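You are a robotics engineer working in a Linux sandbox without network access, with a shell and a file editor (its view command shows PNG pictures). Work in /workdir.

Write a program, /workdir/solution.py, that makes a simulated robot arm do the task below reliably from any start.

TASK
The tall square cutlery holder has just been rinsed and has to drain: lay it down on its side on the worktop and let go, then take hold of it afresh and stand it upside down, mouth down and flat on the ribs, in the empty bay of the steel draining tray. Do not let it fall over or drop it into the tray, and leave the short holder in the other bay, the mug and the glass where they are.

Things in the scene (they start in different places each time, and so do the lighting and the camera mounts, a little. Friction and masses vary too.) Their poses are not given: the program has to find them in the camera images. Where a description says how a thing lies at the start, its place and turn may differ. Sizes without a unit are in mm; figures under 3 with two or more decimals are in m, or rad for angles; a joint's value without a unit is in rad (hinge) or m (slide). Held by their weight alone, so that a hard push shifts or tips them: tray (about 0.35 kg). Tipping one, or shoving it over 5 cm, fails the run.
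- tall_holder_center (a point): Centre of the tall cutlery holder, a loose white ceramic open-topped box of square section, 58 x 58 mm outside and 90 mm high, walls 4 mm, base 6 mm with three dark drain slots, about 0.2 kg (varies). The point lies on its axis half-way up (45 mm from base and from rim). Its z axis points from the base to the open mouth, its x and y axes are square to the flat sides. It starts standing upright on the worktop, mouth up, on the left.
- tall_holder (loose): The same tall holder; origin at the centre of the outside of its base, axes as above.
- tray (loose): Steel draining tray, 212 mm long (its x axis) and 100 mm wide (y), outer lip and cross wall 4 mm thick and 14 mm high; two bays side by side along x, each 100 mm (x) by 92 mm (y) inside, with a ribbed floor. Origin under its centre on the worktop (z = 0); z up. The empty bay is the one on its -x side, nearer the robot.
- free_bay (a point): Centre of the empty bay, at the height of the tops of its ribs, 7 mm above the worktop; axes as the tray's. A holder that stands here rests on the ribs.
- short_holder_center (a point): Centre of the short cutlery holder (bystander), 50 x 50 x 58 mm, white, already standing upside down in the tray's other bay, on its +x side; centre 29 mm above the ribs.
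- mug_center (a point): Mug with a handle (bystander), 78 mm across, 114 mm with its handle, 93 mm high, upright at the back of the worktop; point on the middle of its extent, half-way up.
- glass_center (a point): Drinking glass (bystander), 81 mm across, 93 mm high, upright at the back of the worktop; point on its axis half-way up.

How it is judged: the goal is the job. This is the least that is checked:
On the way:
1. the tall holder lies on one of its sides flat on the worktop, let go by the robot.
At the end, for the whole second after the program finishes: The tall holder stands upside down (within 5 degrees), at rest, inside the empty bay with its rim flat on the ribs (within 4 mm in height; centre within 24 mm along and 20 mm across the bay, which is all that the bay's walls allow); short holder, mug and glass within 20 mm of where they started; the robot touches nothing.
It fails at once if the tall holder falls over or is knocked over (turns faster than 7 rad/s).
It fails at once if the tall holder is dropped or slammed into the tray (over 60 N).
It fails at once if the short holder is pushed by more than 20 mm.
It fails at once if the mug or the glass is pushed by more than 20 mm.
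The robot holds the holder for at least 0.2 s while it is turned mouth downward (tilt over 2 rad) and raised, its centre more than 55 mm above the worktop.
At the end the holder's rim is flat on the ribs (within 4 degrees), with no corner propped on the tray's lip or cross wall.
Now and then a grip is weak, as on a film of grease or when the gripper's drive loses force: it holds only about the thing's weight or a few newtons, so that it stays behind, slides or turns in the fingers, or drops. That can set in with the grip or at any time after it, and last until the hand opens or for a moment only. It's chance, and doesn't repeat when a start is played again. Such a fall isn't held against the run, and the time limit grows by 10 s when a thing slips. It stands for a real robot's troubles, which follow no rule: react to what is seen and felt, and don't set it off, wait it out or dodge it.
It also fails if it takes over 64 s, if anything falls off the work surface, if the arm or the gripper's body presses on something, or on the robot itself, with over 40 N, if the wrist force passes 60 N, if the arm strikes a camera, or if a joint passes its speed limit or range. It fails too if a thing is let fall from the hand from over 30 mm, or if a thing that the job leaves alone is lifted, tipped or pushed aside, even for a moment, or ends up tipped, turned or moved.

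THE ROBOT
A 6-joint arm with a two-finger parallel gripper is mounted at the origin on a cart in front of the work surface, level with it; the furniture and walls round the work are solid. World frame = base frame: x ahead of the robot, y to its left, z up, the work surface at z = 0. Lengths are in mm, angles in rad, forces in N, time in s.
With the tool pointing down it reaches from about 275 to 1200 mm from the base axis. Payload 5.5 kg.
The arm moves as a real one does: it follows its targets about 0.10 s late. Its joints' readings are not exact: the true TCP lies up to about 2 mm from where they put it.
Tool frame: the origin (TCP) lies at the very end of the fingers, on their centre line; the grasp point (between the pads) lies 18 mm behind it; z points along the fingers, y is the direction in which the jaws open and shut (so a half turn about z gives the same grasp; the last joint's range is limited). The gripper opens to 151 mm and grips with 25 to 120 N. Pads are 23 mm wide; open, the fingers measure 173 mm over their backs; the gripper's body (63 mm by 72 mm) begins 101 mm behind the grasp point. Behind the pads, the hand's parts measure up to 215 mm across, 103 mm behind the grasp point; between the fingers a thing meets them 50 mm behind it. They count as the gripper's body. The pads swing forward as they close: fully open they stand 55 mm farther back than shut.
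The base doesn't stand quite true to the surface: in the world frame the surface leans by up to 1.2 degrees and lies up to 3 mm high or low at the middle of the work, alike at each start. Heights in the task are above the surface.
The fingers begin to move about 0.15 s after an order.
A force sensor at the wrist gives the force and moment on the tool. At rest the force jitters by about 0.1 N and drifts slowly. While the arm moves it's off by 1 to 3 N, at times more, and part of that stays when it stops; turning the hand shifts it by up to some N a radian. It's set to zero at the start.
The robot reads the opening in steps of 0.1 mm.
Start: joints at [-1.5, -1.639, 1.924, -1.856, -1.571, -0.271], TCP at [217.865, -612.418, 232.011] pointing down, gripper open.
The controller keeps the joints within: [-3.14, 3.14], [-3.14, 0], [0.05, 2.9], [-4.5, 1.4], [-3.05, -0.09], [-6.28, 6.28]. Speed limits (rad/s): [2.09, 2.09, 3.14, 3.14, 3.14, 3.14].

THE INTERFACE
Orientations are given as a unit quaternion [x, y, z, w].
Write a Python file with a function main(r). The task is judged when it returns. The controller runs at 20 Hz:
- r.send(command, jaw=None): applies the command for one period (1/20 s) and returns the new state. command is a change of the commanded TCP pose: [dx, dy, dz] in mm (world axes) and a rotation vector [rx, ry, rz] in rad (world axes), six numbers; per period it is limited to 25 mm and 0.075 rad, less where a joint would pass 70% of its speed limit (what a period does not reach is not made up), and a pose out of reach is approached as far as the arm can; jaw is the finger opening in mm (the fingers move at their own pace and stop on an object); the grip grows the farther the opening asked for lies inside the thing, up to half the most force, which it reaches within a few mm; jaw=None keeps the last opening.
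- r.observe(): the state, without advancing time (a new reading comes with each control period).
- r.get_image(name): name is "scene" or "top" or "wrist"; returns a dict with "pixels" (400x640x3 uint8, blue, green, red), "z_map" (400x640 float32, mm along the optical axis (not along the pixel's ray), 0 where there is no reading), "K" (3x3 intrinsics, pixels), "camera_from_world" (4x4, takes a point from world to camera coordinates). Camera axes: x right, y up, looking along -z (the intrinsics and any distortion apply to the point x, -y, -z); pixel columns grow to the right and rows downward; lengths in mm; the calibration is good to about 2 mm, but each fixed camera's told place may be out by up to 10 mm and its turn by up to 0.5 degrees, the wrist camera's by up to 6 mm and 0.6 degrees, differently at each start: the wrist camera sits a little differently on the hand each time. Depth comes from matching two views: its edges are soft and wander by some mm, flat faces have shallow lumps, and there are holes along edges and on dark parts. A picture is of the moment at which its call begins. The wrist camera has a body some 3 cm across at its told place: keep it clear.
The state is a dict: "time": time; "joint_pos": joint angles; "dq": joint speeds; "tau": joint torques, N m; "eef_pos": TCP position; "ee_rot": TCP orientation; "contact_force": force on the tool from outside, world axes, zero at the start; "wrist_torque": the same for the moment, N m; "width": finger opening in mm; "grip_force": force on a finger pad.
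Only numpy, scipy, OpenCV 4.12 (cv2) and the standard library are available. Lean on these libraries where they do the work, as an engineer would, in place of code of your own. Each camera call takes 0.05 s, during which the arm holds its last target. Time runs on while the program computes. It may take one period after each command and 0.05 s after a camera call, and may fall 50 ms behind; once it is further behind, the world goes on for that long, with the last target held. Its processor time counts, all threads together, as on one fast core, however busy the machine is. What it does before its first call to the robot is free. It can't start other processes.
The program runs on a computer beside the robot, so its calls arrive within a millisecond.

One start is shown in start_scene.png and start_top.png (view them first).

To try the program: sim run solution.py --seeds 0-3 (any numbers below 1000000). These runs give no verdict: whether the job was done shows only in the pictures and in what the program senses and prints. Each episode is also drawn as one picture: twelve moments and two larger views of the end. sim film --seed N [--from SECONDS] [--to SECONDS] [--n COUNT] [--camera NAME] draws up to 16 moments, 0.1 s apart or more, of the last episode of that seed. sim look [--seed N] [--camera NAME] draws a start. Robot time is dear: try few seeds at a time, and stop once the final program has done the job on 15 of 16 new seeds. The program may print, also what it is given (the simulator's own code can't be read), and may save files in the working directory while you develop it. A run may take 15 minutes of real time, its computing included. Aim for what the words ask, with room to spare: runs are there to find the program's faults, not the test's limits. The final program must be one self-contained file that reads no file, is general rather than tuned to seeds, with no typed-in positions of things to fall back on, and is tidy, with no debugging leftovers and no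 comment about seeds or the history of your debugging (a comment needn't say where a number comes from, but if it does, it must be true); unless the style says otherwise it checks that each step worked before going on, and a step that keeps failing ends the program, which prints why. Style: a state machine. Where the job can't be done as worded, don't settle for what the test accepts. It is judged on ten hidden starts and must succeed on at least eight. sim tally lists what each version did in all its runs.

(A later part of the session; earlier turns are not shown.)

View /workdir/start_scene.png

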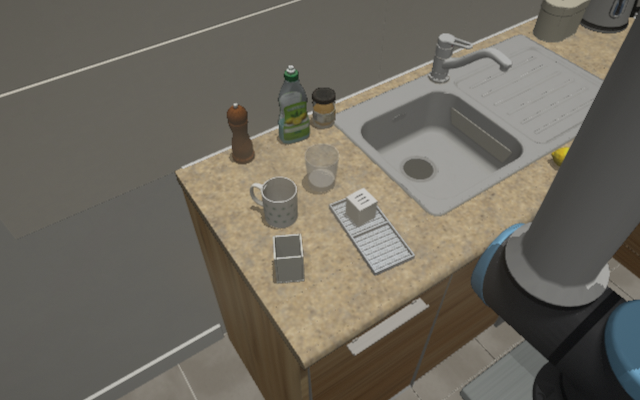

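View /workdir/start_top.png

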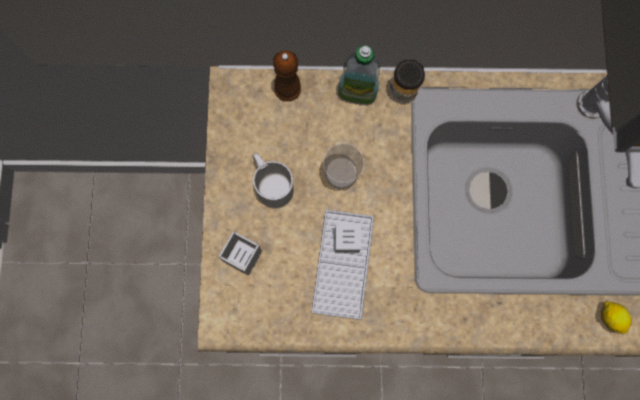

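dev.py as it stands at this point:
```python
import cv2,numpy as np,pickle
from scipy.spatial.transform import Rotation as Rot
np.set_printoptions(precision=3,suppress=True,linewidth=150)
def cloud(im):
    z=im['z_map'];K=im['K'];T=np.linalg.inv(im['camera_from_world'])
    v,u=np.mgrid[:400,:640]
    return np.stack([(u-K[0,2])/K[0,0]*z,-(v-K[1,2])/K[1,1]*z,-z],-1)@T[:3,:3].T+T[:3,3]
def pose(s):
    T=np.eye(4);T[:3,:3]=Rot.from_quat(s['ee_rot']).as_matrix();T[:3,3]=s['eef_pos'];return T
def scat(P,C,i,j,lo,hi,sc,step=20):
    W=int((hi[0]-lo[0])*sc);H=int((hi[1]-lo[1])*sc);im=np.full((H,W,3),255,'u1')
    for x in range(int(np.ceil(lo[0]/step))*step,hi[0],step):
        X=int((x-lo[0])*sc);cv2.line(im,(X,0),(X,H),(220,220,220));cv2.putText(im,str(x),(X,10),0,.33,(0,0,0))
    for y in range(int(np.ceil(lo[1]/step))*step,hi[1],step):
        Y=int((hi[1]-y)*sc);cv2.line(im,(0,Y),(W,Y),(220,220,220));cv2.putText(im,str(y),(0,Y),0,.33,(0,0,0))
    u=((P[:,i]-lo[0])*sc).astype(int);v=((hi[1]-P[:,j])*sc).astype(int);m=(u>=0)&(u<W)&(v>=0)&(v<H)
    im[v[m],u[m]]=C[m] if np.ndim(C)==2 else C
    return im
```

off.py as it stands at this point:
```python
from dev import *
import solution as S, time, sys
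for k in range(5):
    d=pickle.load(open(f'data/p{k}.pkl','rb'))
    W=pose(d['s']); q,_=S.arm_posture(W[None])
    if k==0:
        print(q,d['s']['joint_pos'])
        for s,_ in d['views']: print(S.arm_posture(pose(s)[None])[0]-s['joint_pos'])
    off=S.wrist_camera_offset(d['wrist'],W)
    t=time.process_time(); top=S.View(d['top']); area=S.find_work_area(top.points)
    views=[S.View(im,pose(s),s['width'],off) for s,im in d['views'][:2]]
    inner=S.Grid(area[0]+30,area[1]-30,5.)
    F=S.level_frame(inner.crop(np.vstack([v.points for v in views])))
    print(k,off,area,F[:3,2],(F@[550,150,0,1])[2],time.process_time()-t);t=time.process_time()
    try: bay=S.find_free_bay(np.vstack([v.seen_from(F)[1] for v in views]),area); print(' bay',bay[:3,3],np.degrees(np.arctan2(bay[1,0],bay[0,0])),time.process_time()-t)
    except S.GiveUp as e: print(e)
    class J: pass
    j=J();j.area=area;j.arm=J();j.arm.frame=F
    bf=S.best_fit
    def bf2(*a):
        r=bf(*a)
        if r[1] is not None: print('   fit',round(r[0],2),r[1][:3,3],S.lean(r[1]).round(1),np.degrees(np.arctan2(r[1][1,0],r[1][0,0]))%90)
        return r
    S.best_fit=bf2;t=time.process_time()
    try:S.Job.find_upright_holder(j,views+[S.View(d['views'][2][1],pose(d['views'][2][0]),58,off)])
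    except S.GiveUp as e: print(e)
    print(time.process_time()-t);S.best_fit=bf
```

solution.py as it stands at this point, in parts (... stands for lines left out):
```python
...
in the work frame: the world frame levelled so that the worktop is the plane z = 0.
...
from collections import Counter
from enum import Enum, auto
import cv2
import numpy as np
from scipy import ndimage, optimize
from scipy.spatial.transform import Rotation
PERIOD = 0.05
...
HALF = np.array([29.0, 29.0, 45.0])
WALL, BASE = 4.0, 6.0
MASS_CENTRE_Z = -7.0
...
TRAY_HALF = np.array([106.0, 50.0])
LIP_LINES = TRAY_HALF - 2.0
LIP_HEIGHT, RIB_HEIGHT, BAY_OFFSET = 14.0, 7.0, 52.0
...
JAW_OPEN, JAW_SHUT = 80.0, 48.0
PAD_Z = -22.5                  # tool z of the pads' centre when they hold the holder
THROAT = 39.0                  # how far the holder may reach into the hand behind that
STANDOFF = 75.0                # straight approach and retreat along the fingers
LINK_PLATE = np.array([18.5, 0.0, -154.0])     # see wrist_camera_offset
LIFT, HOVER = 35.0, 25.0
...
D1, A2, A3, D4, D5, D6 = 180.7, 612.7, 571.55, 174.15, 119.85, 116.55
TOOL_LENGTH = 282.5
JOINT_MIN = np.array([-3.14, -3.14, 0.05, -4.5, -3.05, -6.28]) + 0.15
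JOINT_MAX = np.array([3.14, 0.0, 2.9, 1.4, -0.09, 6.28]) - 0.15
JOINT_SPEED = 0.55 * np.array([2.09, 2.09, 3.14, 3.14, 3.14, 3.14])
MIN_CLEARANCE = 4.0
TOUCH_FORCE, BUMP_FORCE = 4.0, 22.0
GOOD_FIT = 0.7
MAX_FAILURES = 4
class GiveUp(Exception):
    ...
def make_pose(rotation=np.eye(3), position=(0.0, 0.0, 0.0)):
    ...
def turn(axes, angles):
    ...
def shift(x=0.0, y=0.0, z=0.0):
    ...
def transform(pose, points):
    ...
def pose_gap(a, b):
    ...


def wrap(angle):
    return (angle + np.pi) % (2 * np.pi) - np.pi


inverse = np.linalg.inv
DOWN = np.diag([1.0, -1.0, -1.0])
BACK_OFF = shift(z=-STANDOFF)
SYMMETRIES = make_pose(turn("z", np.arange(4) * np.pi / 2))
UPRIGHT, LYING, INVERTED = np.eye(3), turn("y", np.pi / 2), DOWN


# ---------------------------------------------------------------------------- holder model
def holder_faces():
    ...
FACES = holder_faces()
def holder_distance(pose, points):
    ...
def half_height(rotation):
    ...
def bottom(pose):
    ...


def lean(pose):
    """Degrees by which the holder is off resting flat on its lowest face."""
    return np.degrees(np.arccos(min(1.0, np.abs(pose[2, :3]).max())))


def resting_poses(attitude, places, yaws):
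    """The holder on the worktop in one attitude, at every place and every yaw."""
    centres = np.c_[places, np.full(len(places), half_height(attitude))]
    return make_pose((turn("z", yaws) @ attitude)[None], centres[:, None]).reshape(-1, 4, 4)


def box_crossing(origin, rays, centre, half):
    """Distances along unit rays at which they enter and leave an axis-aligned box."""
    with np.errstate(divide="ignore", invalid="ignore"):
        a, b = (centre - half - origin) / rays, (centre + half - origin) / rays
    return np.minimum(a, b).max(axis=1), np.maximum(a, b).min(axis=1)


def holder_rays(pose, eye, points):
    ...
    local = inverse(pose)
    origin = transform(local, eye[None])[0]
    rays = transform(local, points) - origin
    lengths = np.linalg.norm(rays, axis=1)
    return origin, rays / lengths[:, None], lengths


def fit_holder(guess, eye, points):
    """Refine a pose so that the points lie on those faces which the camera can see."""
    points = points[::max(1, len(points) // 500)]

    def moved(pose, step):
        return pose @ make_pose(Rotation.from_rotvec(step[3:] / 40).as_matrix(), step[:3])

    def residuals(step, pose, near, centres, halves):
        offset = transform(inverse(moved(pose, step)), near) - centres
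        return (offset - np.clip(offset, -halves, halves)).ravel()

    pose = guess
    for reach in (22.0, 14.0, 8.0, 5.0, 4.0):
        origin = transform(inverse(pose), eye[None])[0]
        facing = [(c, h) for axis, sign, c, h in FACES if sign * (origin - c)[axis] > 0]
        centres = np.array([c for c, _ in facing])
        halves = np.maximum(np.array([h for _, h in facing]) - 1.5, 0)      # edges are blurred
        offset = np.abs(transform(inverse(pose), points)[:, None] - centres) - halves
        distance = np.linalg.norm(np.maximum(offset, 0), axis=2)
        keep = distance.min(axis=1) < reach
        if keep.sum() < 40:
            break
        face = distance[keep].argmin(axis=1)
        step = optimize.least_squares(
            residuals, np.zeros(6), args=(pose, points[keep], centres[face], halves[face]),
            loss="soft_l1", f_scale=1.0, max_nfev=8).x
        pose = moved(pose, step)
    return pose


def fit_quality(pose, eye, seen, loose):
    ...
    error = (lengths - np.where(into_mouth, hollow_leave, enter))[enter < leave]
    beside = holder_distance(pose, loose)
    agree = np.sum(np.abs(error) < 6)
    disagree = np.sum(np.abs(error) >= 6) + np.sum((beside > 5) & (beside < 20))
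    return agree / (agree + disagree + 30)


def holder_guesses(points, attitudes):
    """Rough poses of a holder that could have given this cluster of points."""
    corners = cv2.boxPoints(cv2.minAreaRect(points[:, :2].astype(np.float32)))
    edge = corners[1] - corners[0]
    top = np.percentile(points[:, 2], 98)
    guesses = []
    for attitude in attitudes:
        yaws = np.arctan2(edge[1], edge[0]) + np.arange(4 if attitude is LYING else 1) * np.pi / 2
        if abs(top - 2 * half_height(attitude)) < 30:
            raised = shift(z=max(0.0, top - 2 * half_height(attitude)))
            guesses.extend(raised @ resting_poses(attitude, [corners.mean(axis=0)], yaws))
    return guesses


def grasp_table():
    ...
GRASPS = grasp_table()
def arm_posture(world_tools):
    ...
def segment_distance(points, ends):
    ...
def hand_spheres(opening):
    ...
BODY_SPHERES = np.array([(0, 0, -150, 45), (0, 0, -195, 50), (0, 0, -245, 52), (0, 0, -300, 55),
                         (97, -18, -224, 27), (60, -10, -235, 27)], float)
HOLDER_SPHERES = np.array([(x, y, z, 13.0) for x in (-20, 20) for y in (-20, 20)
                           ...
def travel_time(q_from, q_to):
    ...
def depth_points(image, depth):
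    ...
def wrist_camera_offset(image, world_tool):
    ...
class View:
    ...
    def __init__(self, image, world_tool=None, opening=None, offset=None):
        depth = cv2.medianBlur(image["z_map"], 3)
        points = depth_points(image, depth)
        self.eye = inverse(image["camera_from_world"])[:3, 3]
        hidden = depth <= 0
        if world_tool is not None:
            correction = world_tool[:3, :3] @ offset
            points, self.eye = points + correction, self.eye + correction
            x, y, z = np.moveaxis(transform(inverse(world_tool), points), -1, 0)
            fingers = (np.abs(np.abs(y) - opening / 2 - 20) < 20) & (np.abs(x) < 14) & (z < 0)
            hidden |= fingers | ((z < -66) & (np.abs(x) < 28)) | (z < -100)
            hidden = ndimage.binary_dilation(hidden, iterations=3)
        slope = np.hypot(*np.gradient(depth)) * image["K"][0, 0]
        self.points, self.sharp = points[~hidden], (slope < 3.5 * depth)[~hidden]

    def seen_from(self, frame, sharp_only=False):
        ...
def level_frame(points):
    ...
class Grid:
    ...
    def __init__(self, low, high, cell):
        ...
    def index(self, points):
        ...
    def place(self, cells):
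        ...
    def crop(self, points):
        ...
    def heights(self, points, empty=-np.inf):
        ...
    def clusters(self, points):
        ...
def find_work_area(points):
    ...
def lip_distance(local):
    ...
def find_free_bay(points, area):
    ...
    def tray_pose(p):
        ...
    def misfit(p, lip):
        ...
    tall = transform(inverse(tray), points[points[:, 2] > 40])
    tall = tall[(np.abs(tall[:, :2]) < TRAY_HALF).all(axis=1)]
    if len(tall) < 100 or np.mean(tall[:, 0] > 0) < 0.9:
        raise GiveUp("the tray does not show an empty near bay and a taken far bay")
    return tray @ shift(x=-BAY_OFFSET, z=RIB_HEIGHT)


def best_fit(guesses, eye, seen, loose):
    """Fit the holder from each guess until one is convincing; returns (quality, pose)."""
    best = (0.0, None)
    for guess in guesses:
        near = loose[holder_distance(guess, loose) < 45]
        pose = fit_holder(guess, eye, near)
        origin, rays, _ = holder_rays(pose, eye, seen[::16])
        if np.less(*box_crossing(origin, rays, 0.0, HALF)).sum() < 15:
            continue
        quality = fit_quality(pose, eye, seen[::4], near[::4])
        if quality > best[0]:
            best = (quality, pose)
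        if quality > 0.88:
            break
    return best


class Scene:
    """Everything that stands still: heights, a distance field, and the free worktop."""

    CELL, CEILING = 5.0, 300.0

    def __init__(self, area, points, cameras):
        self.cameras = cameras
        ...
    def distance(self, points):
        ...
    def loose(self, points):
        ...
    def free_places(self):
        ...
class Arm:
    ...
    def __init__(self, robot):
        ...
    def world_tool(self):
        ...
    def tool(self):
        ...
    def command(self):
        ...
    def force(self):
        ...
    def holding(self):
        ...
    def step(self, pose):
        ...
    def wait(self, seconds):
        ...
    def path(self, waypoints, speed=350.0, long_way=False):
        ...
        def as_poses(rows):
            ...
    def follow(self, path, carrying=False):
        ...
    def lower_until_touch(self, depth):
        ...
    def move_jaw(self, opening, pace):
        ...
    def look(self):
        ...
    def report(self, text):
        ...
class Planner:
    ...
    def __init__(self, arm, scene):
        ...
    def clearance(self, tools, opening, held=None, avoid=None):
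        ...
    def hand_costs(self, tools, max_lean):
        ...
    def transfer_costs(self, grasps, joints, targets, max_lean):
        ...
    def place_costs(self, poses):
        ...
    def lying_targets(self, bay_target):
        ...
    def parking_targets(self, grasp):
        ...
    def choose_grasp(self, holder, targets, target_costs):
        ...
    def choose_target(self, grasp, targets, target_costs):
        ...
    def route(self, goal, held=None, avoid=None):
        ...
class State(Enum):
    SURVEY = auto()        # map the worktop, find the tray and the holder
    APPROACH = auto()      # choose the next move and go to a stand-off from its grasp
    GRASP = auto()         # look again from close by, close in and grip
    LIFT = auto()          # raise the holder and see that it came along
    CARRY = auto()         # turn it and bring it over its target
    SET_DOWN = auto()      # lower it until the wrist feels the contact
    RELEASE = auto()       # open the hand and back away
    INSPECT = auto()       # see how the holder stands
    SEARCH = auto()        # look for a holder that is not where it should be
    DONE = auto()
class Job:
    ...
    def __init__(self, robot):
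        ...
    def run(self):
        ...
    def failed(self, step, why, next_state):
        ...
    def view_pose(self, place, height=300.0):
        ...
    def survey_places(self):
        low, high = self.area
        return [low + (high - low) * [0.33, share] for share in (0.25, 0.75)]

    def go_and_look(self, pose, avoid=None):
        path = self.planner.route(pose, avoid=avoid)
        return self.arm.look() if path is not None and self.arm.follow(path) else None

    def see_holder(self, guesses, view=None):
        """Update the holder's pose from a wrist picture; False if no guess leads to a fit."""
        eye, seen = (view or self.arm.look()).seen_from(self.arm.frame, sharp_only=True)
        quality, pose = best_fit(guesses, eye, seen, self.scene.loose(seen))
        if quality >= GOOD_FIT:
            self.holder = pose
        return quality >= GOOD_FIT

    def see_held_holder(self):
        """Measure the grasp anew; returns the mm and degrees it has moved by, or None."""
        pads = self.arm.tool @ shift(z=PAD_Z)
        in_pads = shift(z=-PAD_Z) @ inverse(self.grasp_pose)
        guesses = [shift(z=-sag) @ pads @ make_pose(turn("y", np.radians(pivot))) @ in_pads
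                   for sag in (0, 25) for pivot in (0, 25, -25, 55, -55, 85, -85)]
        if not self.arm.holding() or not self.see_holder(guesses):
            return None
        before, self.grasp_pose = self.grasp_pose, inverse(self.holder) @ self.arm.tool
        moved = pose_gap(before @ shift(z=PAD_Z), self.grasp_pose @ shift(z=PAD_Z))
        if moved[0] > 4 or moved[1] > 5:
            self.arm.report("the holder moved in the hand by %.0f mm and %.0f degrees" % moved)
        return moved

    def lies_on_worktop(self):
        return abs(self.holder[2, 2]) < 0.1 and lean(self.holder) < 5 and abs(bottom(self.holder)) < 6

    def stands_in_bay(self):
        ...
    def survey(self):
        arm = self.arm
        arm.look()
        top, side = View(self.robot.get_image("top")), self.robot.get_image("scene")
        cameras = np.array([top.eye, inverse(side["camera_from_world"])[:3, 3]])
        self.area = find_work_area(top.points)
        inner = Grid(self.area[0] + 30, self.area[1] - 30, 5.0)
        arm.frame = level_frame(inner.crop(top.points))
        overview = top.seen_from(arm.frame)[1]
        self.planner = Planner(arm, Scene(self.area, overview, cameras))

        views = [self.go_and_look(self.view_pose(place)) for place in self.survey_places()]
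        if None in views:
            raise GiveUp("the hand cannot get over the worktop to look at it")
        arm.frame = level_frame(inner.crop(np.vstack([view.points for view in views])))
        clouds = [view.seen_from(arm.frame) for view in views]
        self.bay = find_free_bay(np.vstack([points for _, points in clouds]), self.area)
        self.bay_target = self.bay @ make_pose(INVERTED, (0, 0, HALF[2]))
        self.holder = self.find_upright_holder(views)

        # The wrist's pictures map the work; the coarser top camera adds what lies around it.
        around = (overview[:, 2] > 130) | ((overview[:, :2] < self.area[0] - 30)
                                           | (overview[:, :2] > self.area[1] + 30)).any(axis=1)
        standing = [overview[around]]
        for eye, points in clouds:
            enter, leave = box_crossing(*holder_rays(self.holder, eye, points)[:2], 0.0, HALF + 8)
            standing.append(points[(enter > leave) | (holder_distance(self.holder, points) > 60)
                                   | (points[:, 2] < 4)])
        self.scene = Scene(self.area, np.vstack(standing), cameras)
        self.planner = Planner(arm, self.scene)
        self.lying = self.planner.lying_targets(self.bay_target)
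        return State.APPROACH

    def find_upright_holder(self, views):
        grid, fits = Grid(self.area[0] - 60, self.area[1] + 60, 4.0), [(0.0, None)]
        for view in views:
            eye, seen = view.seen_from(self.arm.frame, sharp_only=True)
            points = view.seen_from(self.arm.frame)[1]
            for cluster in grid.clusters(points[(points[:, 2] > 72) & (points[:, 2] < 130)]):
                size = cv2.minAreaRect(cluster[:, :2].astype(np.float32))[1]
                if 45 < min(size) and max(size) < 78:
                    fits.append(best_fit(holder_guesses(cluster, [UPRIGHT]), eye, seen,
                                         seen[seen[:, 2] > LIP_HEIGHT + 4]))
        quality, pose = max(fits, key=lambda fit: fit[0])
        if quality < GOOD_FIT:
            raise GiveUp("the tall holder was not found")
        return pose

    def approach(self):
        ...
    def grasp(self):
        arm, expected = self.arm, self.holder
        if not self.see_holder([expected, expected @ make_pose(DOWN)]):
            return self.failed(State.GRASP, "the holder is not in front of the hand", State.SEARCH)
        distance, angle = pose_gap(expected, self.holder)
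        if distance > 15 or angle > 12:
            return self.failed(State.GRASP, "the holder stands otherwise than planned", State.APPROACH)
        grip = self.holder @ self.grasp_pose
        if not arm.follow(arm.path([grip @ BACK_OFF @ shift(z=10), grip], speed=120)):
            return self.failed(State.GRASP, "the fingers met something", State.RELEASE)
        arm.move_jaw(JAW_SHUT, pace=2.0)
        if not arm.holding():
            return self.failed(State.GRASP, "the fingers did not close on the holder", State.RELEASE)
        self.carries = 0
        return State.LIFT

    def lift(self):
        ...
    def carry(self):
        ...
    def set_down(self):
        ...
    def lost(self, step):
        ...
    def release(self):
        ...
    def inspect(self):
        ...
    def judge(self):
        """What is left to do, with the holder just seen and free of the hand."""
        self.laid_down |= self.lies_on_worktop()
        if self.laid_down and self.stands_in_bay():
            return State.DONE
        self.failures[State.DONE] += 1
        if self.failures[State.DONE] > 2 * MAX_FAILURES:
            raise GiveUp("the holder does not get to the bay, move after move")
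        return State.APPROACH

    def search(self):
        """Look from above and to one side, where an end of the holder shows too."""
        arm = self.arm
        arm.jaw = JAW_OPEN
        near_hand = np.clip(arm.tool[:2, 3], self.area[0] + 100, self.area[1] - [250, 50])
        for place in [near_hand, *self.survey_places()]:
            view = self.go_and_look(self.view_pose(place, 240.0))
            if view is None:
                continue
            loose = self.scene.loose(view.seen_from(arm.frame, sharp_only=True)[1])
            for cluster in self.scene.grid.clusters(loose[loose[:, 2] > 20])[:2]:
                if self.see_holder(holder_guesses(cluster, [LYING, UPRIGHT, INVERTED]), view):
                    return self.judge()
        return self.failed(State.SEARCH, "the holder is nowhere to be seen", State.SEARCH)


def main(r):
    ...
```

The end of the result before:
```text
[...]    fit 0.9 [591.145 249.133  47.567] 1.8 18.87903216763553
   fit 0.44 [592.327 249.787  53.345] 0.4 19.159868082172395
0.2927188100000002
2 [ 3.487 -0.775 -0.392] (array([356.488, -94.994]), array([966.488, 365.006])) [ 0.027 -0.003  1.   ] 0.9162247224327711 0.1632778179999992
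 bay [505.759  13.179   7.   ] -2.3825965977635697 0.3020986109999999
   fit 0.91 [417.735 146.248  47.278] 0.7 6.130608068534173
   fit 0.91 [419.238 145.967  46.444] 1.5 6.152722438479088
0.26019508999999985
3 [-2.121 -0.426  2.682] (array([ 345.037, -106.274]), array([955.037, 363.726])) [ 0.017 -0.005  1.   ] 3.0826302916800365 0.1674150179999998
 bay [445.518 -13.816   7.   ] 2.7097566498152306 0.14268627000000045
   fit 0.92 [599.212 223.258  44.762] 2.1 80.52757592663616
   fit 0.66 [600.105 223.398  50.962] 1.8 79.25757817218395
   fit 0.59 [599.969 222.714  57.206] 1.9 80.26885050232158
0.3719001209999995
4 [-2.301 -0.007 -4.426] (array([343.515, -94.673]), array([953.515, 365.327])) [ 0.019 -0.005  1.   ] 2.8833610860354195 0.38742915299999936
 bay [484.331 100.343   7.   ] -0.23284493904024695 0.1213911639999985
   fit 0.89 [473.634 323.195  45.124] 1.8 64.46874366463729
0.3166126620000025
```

```bash
cd /workdir; cat > off2.py <<'E'
from dev import *
import solution as S
rows=[]
for k,j,H in ((0,0,(523.3,181.6,0.3)),(1,1,(591.5,249.3,19)),(3,1,(599.5,223.3,80)),(0,2,(523.3,181.6,.3))):
    d=pickle.load(open(f'data/p{k}.pkl','rb'))
    off=S.wrist_camera_offset(d['wrist'],pose(d['s']));area=S.find_work_area(S.View(d['top']).points)
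    views=[S.View(im,pose(s),s['width'],off) for s,im in d['views']]
    F=S.level_frame(S.Grid(area[0]+30,area[1]-30,5.).crop(np.vstack([v.points for v in views[:2]])))
    T=F@S.make_pose(S.turn('z',np.radians(H[2])),(H[0],H[1],45))
    e,P=views[j].seen_from(T);C=np.where(views[j].sharp[:,None],[0,0,0],[0,0,255]);print(e)
    m=(abs(P)<[60,60,70]).all(1);P=P[m];C=C[m]
    a=abs(P[:,1])<18;b=abs(P[:,0])<18;c=P[:,2]>-35
    rows.append(np.hstack([scat(P[a],C[a],0,2,(-50,-55),(50,55),3.5,10),scat(P[b],C[b],1,2,(-50,-55),(50,55),3.5,10),scat(P[c],C[c],0,1,(-50,-55),(50,55),3.5,10)]))
cv2.imwrite('a.png',np.vstack(rows))
E
python3 off2.py
```

View /workdir/a.png

```text
[  -9.707 -178.728  394.159]
[-95.771 -14.872 392.396]
[-31.799  84.314 391.997]
[ -8.271  19.526 363.649]
```

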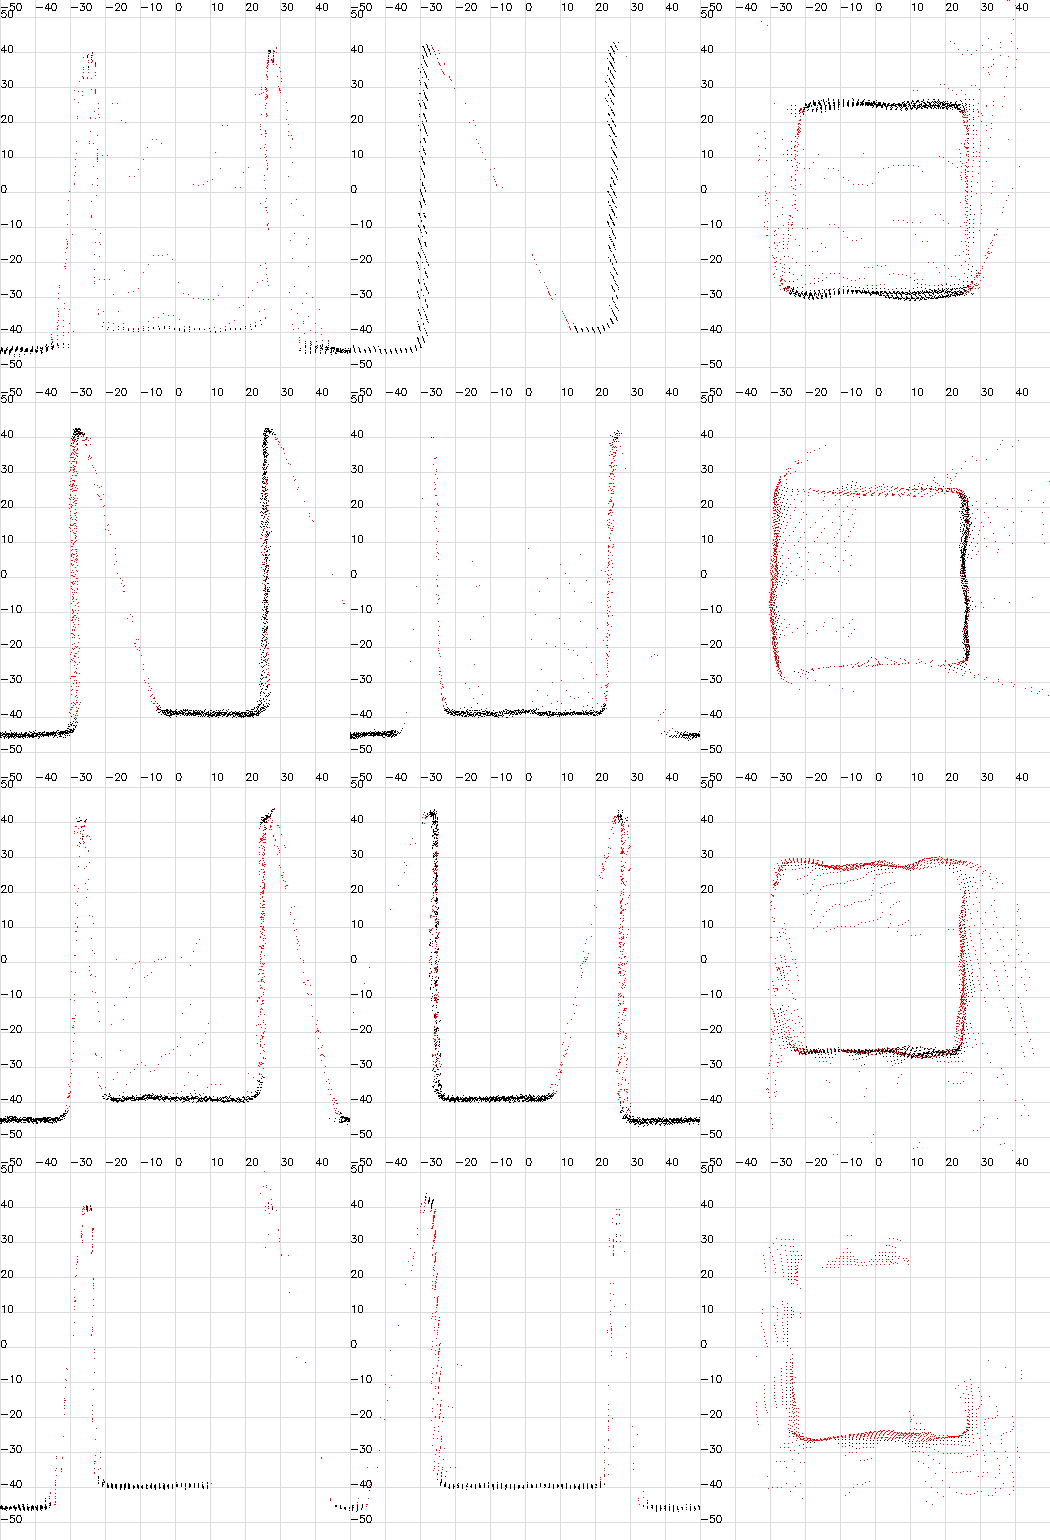

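```bash
cd /workdir; python3 - <<'E'
import re
s=open('solution.py').read()
a=s.index('def fit_holder');b=s.index('def holder_guesses')
s=s[:a]+'''def nearest_faces(pose, eye, points):
    """For each point: the distance, centre and half extents of the nearest face in sight."""
    local = inverse(pose)
    origin = transform(local, eye[None])[0]
    facing = [(c, h) for axis, sign, c, h in FACES if sign * (origin - c)[axis] > 0]
    centres = np.array([c for c, _ in facing])
    halves = np.maximum(np.array([h for _, h in facing]) - 1.0, 0)          # edges are blurred
    offset = np.abs(transform(local, points)[:, None] - centres) - halves
    distance = np.linalg.norm(np.maximum(offset, 0), axis=2)
    face = distance.argmin(axis=1)
    return distance.min(axis=1), centres[face], halves[face]


def fit_holder(guess, eye, points, pivot=None):
    """Refine a pose so that the points lie on the holder's faces.

    Given a pivot direction, the holder only turns about it and slides square to it.
    """
    points = points[::max(1, len(points) // 500)]
    freedom = np.eye(6)
    if pivot is not None:
        axis = np.abs(pivot @ guess[:3, :3]).argmax()
        freedom = freedom[[(axis + 1) % 3, (axis + 2) % 3, axis + 3]]

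    def moved(pose, step):
        motion = step @ freedom
        return pose @ make_pose(Rotation.from_rotvec(motion[3:] / 40).as_matrix(), motion[:3])

    def residuals(step, pose, near, centres, halves):
        offset = transform(inverse(moved(pose, step)), near) - centres
        return (offset - np.clip(offset, -halves, halves)).ravel()

    pose = guess
    for reach in (22.0, 14.0, 8.0, 5.0, 4.0):
        distance, centres, halves = nearest_faces(pose, eye, points)
        keep = distance < reach
        if keep.sum() < 40:
            break
        step = optimize.least_squares(
            residuals, np.zeros(len(freedom)), loss="soft_l1", max_nfev=8,
            args=(pose, points[keep], centres[keep], halves[keep])).x
        pose = moved(pose, step)
    return pose


def fit_quality(pose, eye, seen, loose):
    """Share of the depth readings on, through or beside the holder that agree with this pose."""
    covered = seen[in_line_with(pose, eye, seen, margin=-1.0)]
    on_face = nearest_faces(pose, eye, covered)[0] < 3.5
    beside = holder_distance(pose, loose)
    return on_face.sum() / (len(covered) + np.sum((beside > 5) & (beside < 20)) + 30)


'''+s[b:]
a=s.index('def box_crossing');b=s.index('def nearest_faces')
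s=s[:a]+'''def in_line_with(pose, eye, points, margin):
    """Whether the line of sight to each point crosses the holder's box, grown by a margin."""
    local = inverse(pose)
    origin = transform(local, eye[None])[0]
    rays = transform(local, points) - origin
    with np.errstate(divide="ignore", invalid="ignore"):
        a, b = (-HALF - margin - origin) / rays, (HALF + margin - origin) / rays
    return np.minimum(a, b).max(axis=1) < np.maximum(a, b).min(axis=1)


'''+s[b:]
a=s.index('def best_fit');b=s.index('class Scene')
s=s[:a]+'''def best_fit(guesses, eye, seen, loose, pivot=None):
    """Fit the holder from each guess until one is convincing; returns (quality, pose)."""
    best = (0.0, None)
    for guess in guesses:
        near = loose[holder_distance(guess, loose) < 45]
        pose = fit_holder(guess, eye, near, pivot)
        quality = fit_quality(pose, eye, seen[::5], near[::5])
        if quality > best[0]:
            best = (quality, pose)
        if quality > 0.85:
            break
    return best


'''+s[b:]
s=s.replace("slope < 3.5 * depth","slope < 9 * depth")
s=s.replace('''            enter, leave = box_crossing(*holder_rays(self.holder, eye, points)[:2], 0.0, HALF + 8)
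            standing.append(points[(enter > leave) | (holder_distance(self.holder, points) > 60)
                                   | (points[:, 2] < 4)])
''','''            of_holder = (in_line_with(self.holder, eye, points, margin=8.0)
                         & (holder_distance(self.holder, points) < 60) & (points[:, 2] > 3))
            standing.append(points[~of_holder])
''')
s=s.replace('''                    fits.append(best_fit(holder_guesses(cluster, [UPRIGHT]), eye, seen,
                                         seen[seen[:, 2] > LIP_HEIGHT + 4]))''','''                    guesses = [settled(pose) for pose in holder_guesses(cluster, [UPRIGHT])]
                    fits.append(best_fit(guesses, eye, seen, seen[seen[:, 2] > LIP_HEIGHT + 4], UP))''')
s=s.replace('''def resting_poses''','''def rests_on_worktop(pose):
    return lean(pose) < 5 and abs(pose[2, 3] - HALF[np.abs(pose[2, :3]).argmax()]) < 5


def settled(pose):
    """The nearest pose with the lowest face flat on the worktop."""
    axis = np.abs(pose[2, :3]).argmax()
    level = Rotation.align_vectors(UP, pose[:3, axis] * np.sign(pose[2, axis]))[0].as_matrix()
    return make_pose(level @ pose[:3, :3], (pose[0, 3], pose[1, 3], HALF[axis]))


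def resting_poses''')
s=s.replace('DOWN = np.diag','UP = np.array([0.0, 0.0, 1.0])\nDOWN = np.diag')
s=s.replace("def see_holder(self, guesses, view=None):","def see_holder(self, guesses, pivot=None, view=None):")
s=s.replace("self.scene.loose(seen))\n","self.scene.loose(seen), pivot)\n")
s=s.replace("not self.see_holder(guesses):","not self.see_holder(guesses, pivot=pads[:3, 1]):")
s=s.replace("make_pose(turn(\"y\", np.radians(pivot)))","make_pose(turn(\"y\", np.radians(swing)))").replace("for pivot in (0, 25","for swing in (0, 25")
s=s.replace("INVERTED]), view):","INVERTED]), view=view):")
s=s.replace('''        return abs(self.holder[2, 2]) < 0.1 and lean(self.holder) < 5 and abs(bottom(self.holder)) < 6''','''        return rests_on_worktop(self.holder) and abs(self.holder[2, 2]) < 0.5''')
s=s.replace('''        if not self.see_holder([expected, expected @ make_pose(DOWN)]):''','''        pivot = UP if rests_on_worktop(expected) else None
        if not self.see_holder([expected, expected @ make_pose(DOWN)], pivot):''')
s=s.replace('''        self.failures[State.DONE] += 1
''','''        if rests_on_worktop(self.holder):
            self.holder = settled(self.holder)
        self.failures[State.DONE] += 1
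''')
open('solution.py','w').write(s)
E
OMP_NUM_THREADS=1 OPENBLAS_NUM_THREADS=1 python3 off.py
cat > harness.py <<'E'

# ---- dev harness
import pickle as _pk, os as _os
_main=main
_bf=best_fit
_REC={'img':[],'log':[],'fits':[]}
def best_fit(*a,**k):
    q,p=_bf(*a,**k)
    if p is not None: print('        fit %.2f'%q,p[:3,3].round(1),'lean %.1f'%lean(p),'axis',p[:3,2].round(2))
    return q,p
class _R:
    def __init__(s,r): s.r=r
    def observe(s): return s.r.observe()
    def send(s,c,jaw=None):
        st=s.r.send(c,jaw); _REC['log'].append((st,np.array(c),jaw)); return st
    def get_image(s,n):
        st=s.r.observe(); im=s.r.get_image(n); _REC['img'].append((n,st,im)); return im
def main(r):
    try: _main(_R(r))
    finally:
        k=len(_os.listdir('rec')); print('rec',k); _pk.dump(_REC,open(f'rec/r{k}.pkl','wb'))
E
mkdir -p rec
cat > fake.py <<'E'
from dev import *
import solution as S, sys, time
class Fake:
    def __init__(s,k):
        s.d=pickle.load(open(f'data/p{k}.pkl','rb'));s.s=dict(s.d['s']);s.n=0;s.mx=0
    def observe(s): return dict(s.s)
    def send(s,c,jaw=None):
        s.s['eef_pos']=s.s['eef_pos']+c[:3];s.s['ee_rot']=(Rot.from_rotvec(c[3:])*Rot.from_quat(s.s['ee_rot'])).as_quat();s.s['time']+=.05
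        q=S.arm_posture(pose(s.s)[None])[0][0];dq=S.wrap(q-s.s['joint_pos']);s.s['joint_pos']=s.s['joint_pos']+dq
        s.mx=max(s.mx,(abs(dq)/.05/S.JOINT_SPEED*.55).max());return dict(s.s)
    def get_image(s,n): return s.d[n]
def desc(T): return f"{T[:3,3].round(0)} z={T[:3,2].round(2)}"
for k in range(5):
    r=Fake(k);j=S.Job(r);off=S.wrist_camera_offset(r.d['wrist'],pose(r.d['s']))
    vs=[S.View(im,pose(s),s['width'],off) for s,im in r.d['views']]
    j.arm.look=lambda it=iter([None]+vs):next(it)
    t=time.process_time();j.survey();print(k,'survey cpu',time.process_time()-t,r.s['time'],len(j.lying[0]))
    for ph in range(2):
        t=time.process_time();st=j.approach();print(' ',st,'cpu %.2f'%(time.process_time()-t),r.s['time'],desc(j.holder@j.grasp_pose))
        a=j.arm;a.follow(a.path([S.shift(z=35)@j.holder@j.grasp_pose]))
        t=time.process_time();T,p=j.planner.choose_target(j.grasp_pose,*j.goal);print('  carry cpu %.2f'%(time.process_time()-t),len(p)*.05,p[:,2,3].max().round(),desc(T),desc(T@j.grasp_pose))
        a.follow(p);a.follow(a.path([T@j.grasp_pose@S.BACK_OFF]));j.holder=T;j.laid_down=True
    print('  speed',r.mx,r.s['joint_pos'])
E
OMP_NUM_THREADS=1 OPENBLAS_NUM_THREADS=1 python3 fake.py
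```

```text
[[-1.5   -1.639  1.925 -1.856 -1.571 -0.271]] [-1.5   -1.639  1.924 -1.856 -1.571 -0.271]
[[-0.    -0.001  0.001  0.    -0.    -0.   ]]
[[-0.    -0.001  0.001  0.    -0.    -0.   ]]
[[-0.001 -0.001  0.001 -0.    -0.    -0.001]]
0 [ 1.605 -2.325  1.984] (array([354.962, -91.261]), array([964.962, 358.739])) [ 0.013 -0.004  1.   ] 2.7369526714700925 0.2983381789999999
 bay [480.179  35.976   7.   ] -0.3119896356213617 0.40146445499999994
   fit 0.94 [524.549 181.713  45.   ] 0.0 0.3573570539594755
   fit 0.95 [525.279 181.03   45.   ] 0.0 89.85158310909681
   fit 0.91 [524.186 180.936  45.   ] 0.0 0.9518015232682668
0.3204772549999999
1 [0.57  3.937 1.584] (array([342.619, -88.133]), array([952.619, 381.867])) [ 0.019 -0.005  1.   ] 3.632062596189378 0.16930010600000012
 bay [547.025  48.519   7.   ] 15.541002517729227 0.19460369500000008
   fit 0.93 [591.699 249.426  45.   ] 0.0 18.822424766877532
   fit 0.95 [592.4   249.152  45.   ] 0.0 19.00738842524443
0.2947010219999999
2 [ 3.487 -0.775 -0.392] (array([356.488, -94.994]), array([966.488, 365.006])) [ 0.027 -0.003  1.   ] 0.9162247224327711 0.17615585099999986
 bay [505.759  13.179   7.   ] -2.3825965977635697 0.15514746399999968
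   fit 0.94 [418.152 146.412  45.   ] 0.0 6.4324033555187015
   fit 0.95 [419.157 145.859  45.   ] 0.0 6.326461510145435
0.16062864100000018
3 [-2.121 -0.426  2.682] (array([ 345.037, -106.274]), array([955.037, 363.726])) [ 0.017 -0.005  1.   ] 3.0826302916800365 0.1466915470000001
 bay [445.518 -13.816   7.   ] 2.7097566498152306 0.14401733100000014
   fit 0.94 [599.916 223.25   45.   ] 0.0 80.44365664118236
   fit 0.95 [600.268 223.563  45.   ] 0.0 79.54731301405917
   fit 0.91 [599.995 222.8    45.   ] 0.0 80.3613135662852
0.17194500899999987
4 [-2.301 -0.007 -4.426] (array([343.515, -94.673]), array([953.515, 365.327])) [ 0.019 -0.005  1.   ] 2.8833610860354195 0.14650079900000001
 bay [484.331 100.343   7.   ] -0.23284493904024695 0.12412438299999984
   fit 0.94 [473.233 323.42   45.   ] 0.0 64.24808680750755
0.23154012400000035
0 survey cpu 8.036893942999999 3.649999999999995 144
  3.6 s  no grasp is within reach
Traceback (most recent call last):
  File "/workdir/fake.py", line 19, in <module>
    t=time.process_time();st=j.approach();print(' ',st,'cpu %.2f'%(time.process_time()-t),r.s['time'],desc(j.holder@j.grasp_pose))
                                                                                                           ~~~~~~~~^~~~~~~~~~~~~
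ValueError: matmul: Input operand 1 does not have enough dimensions (has 0, gufunc core with signature (n?,k),(k,m?)->(n?,m?) requires 1)
```

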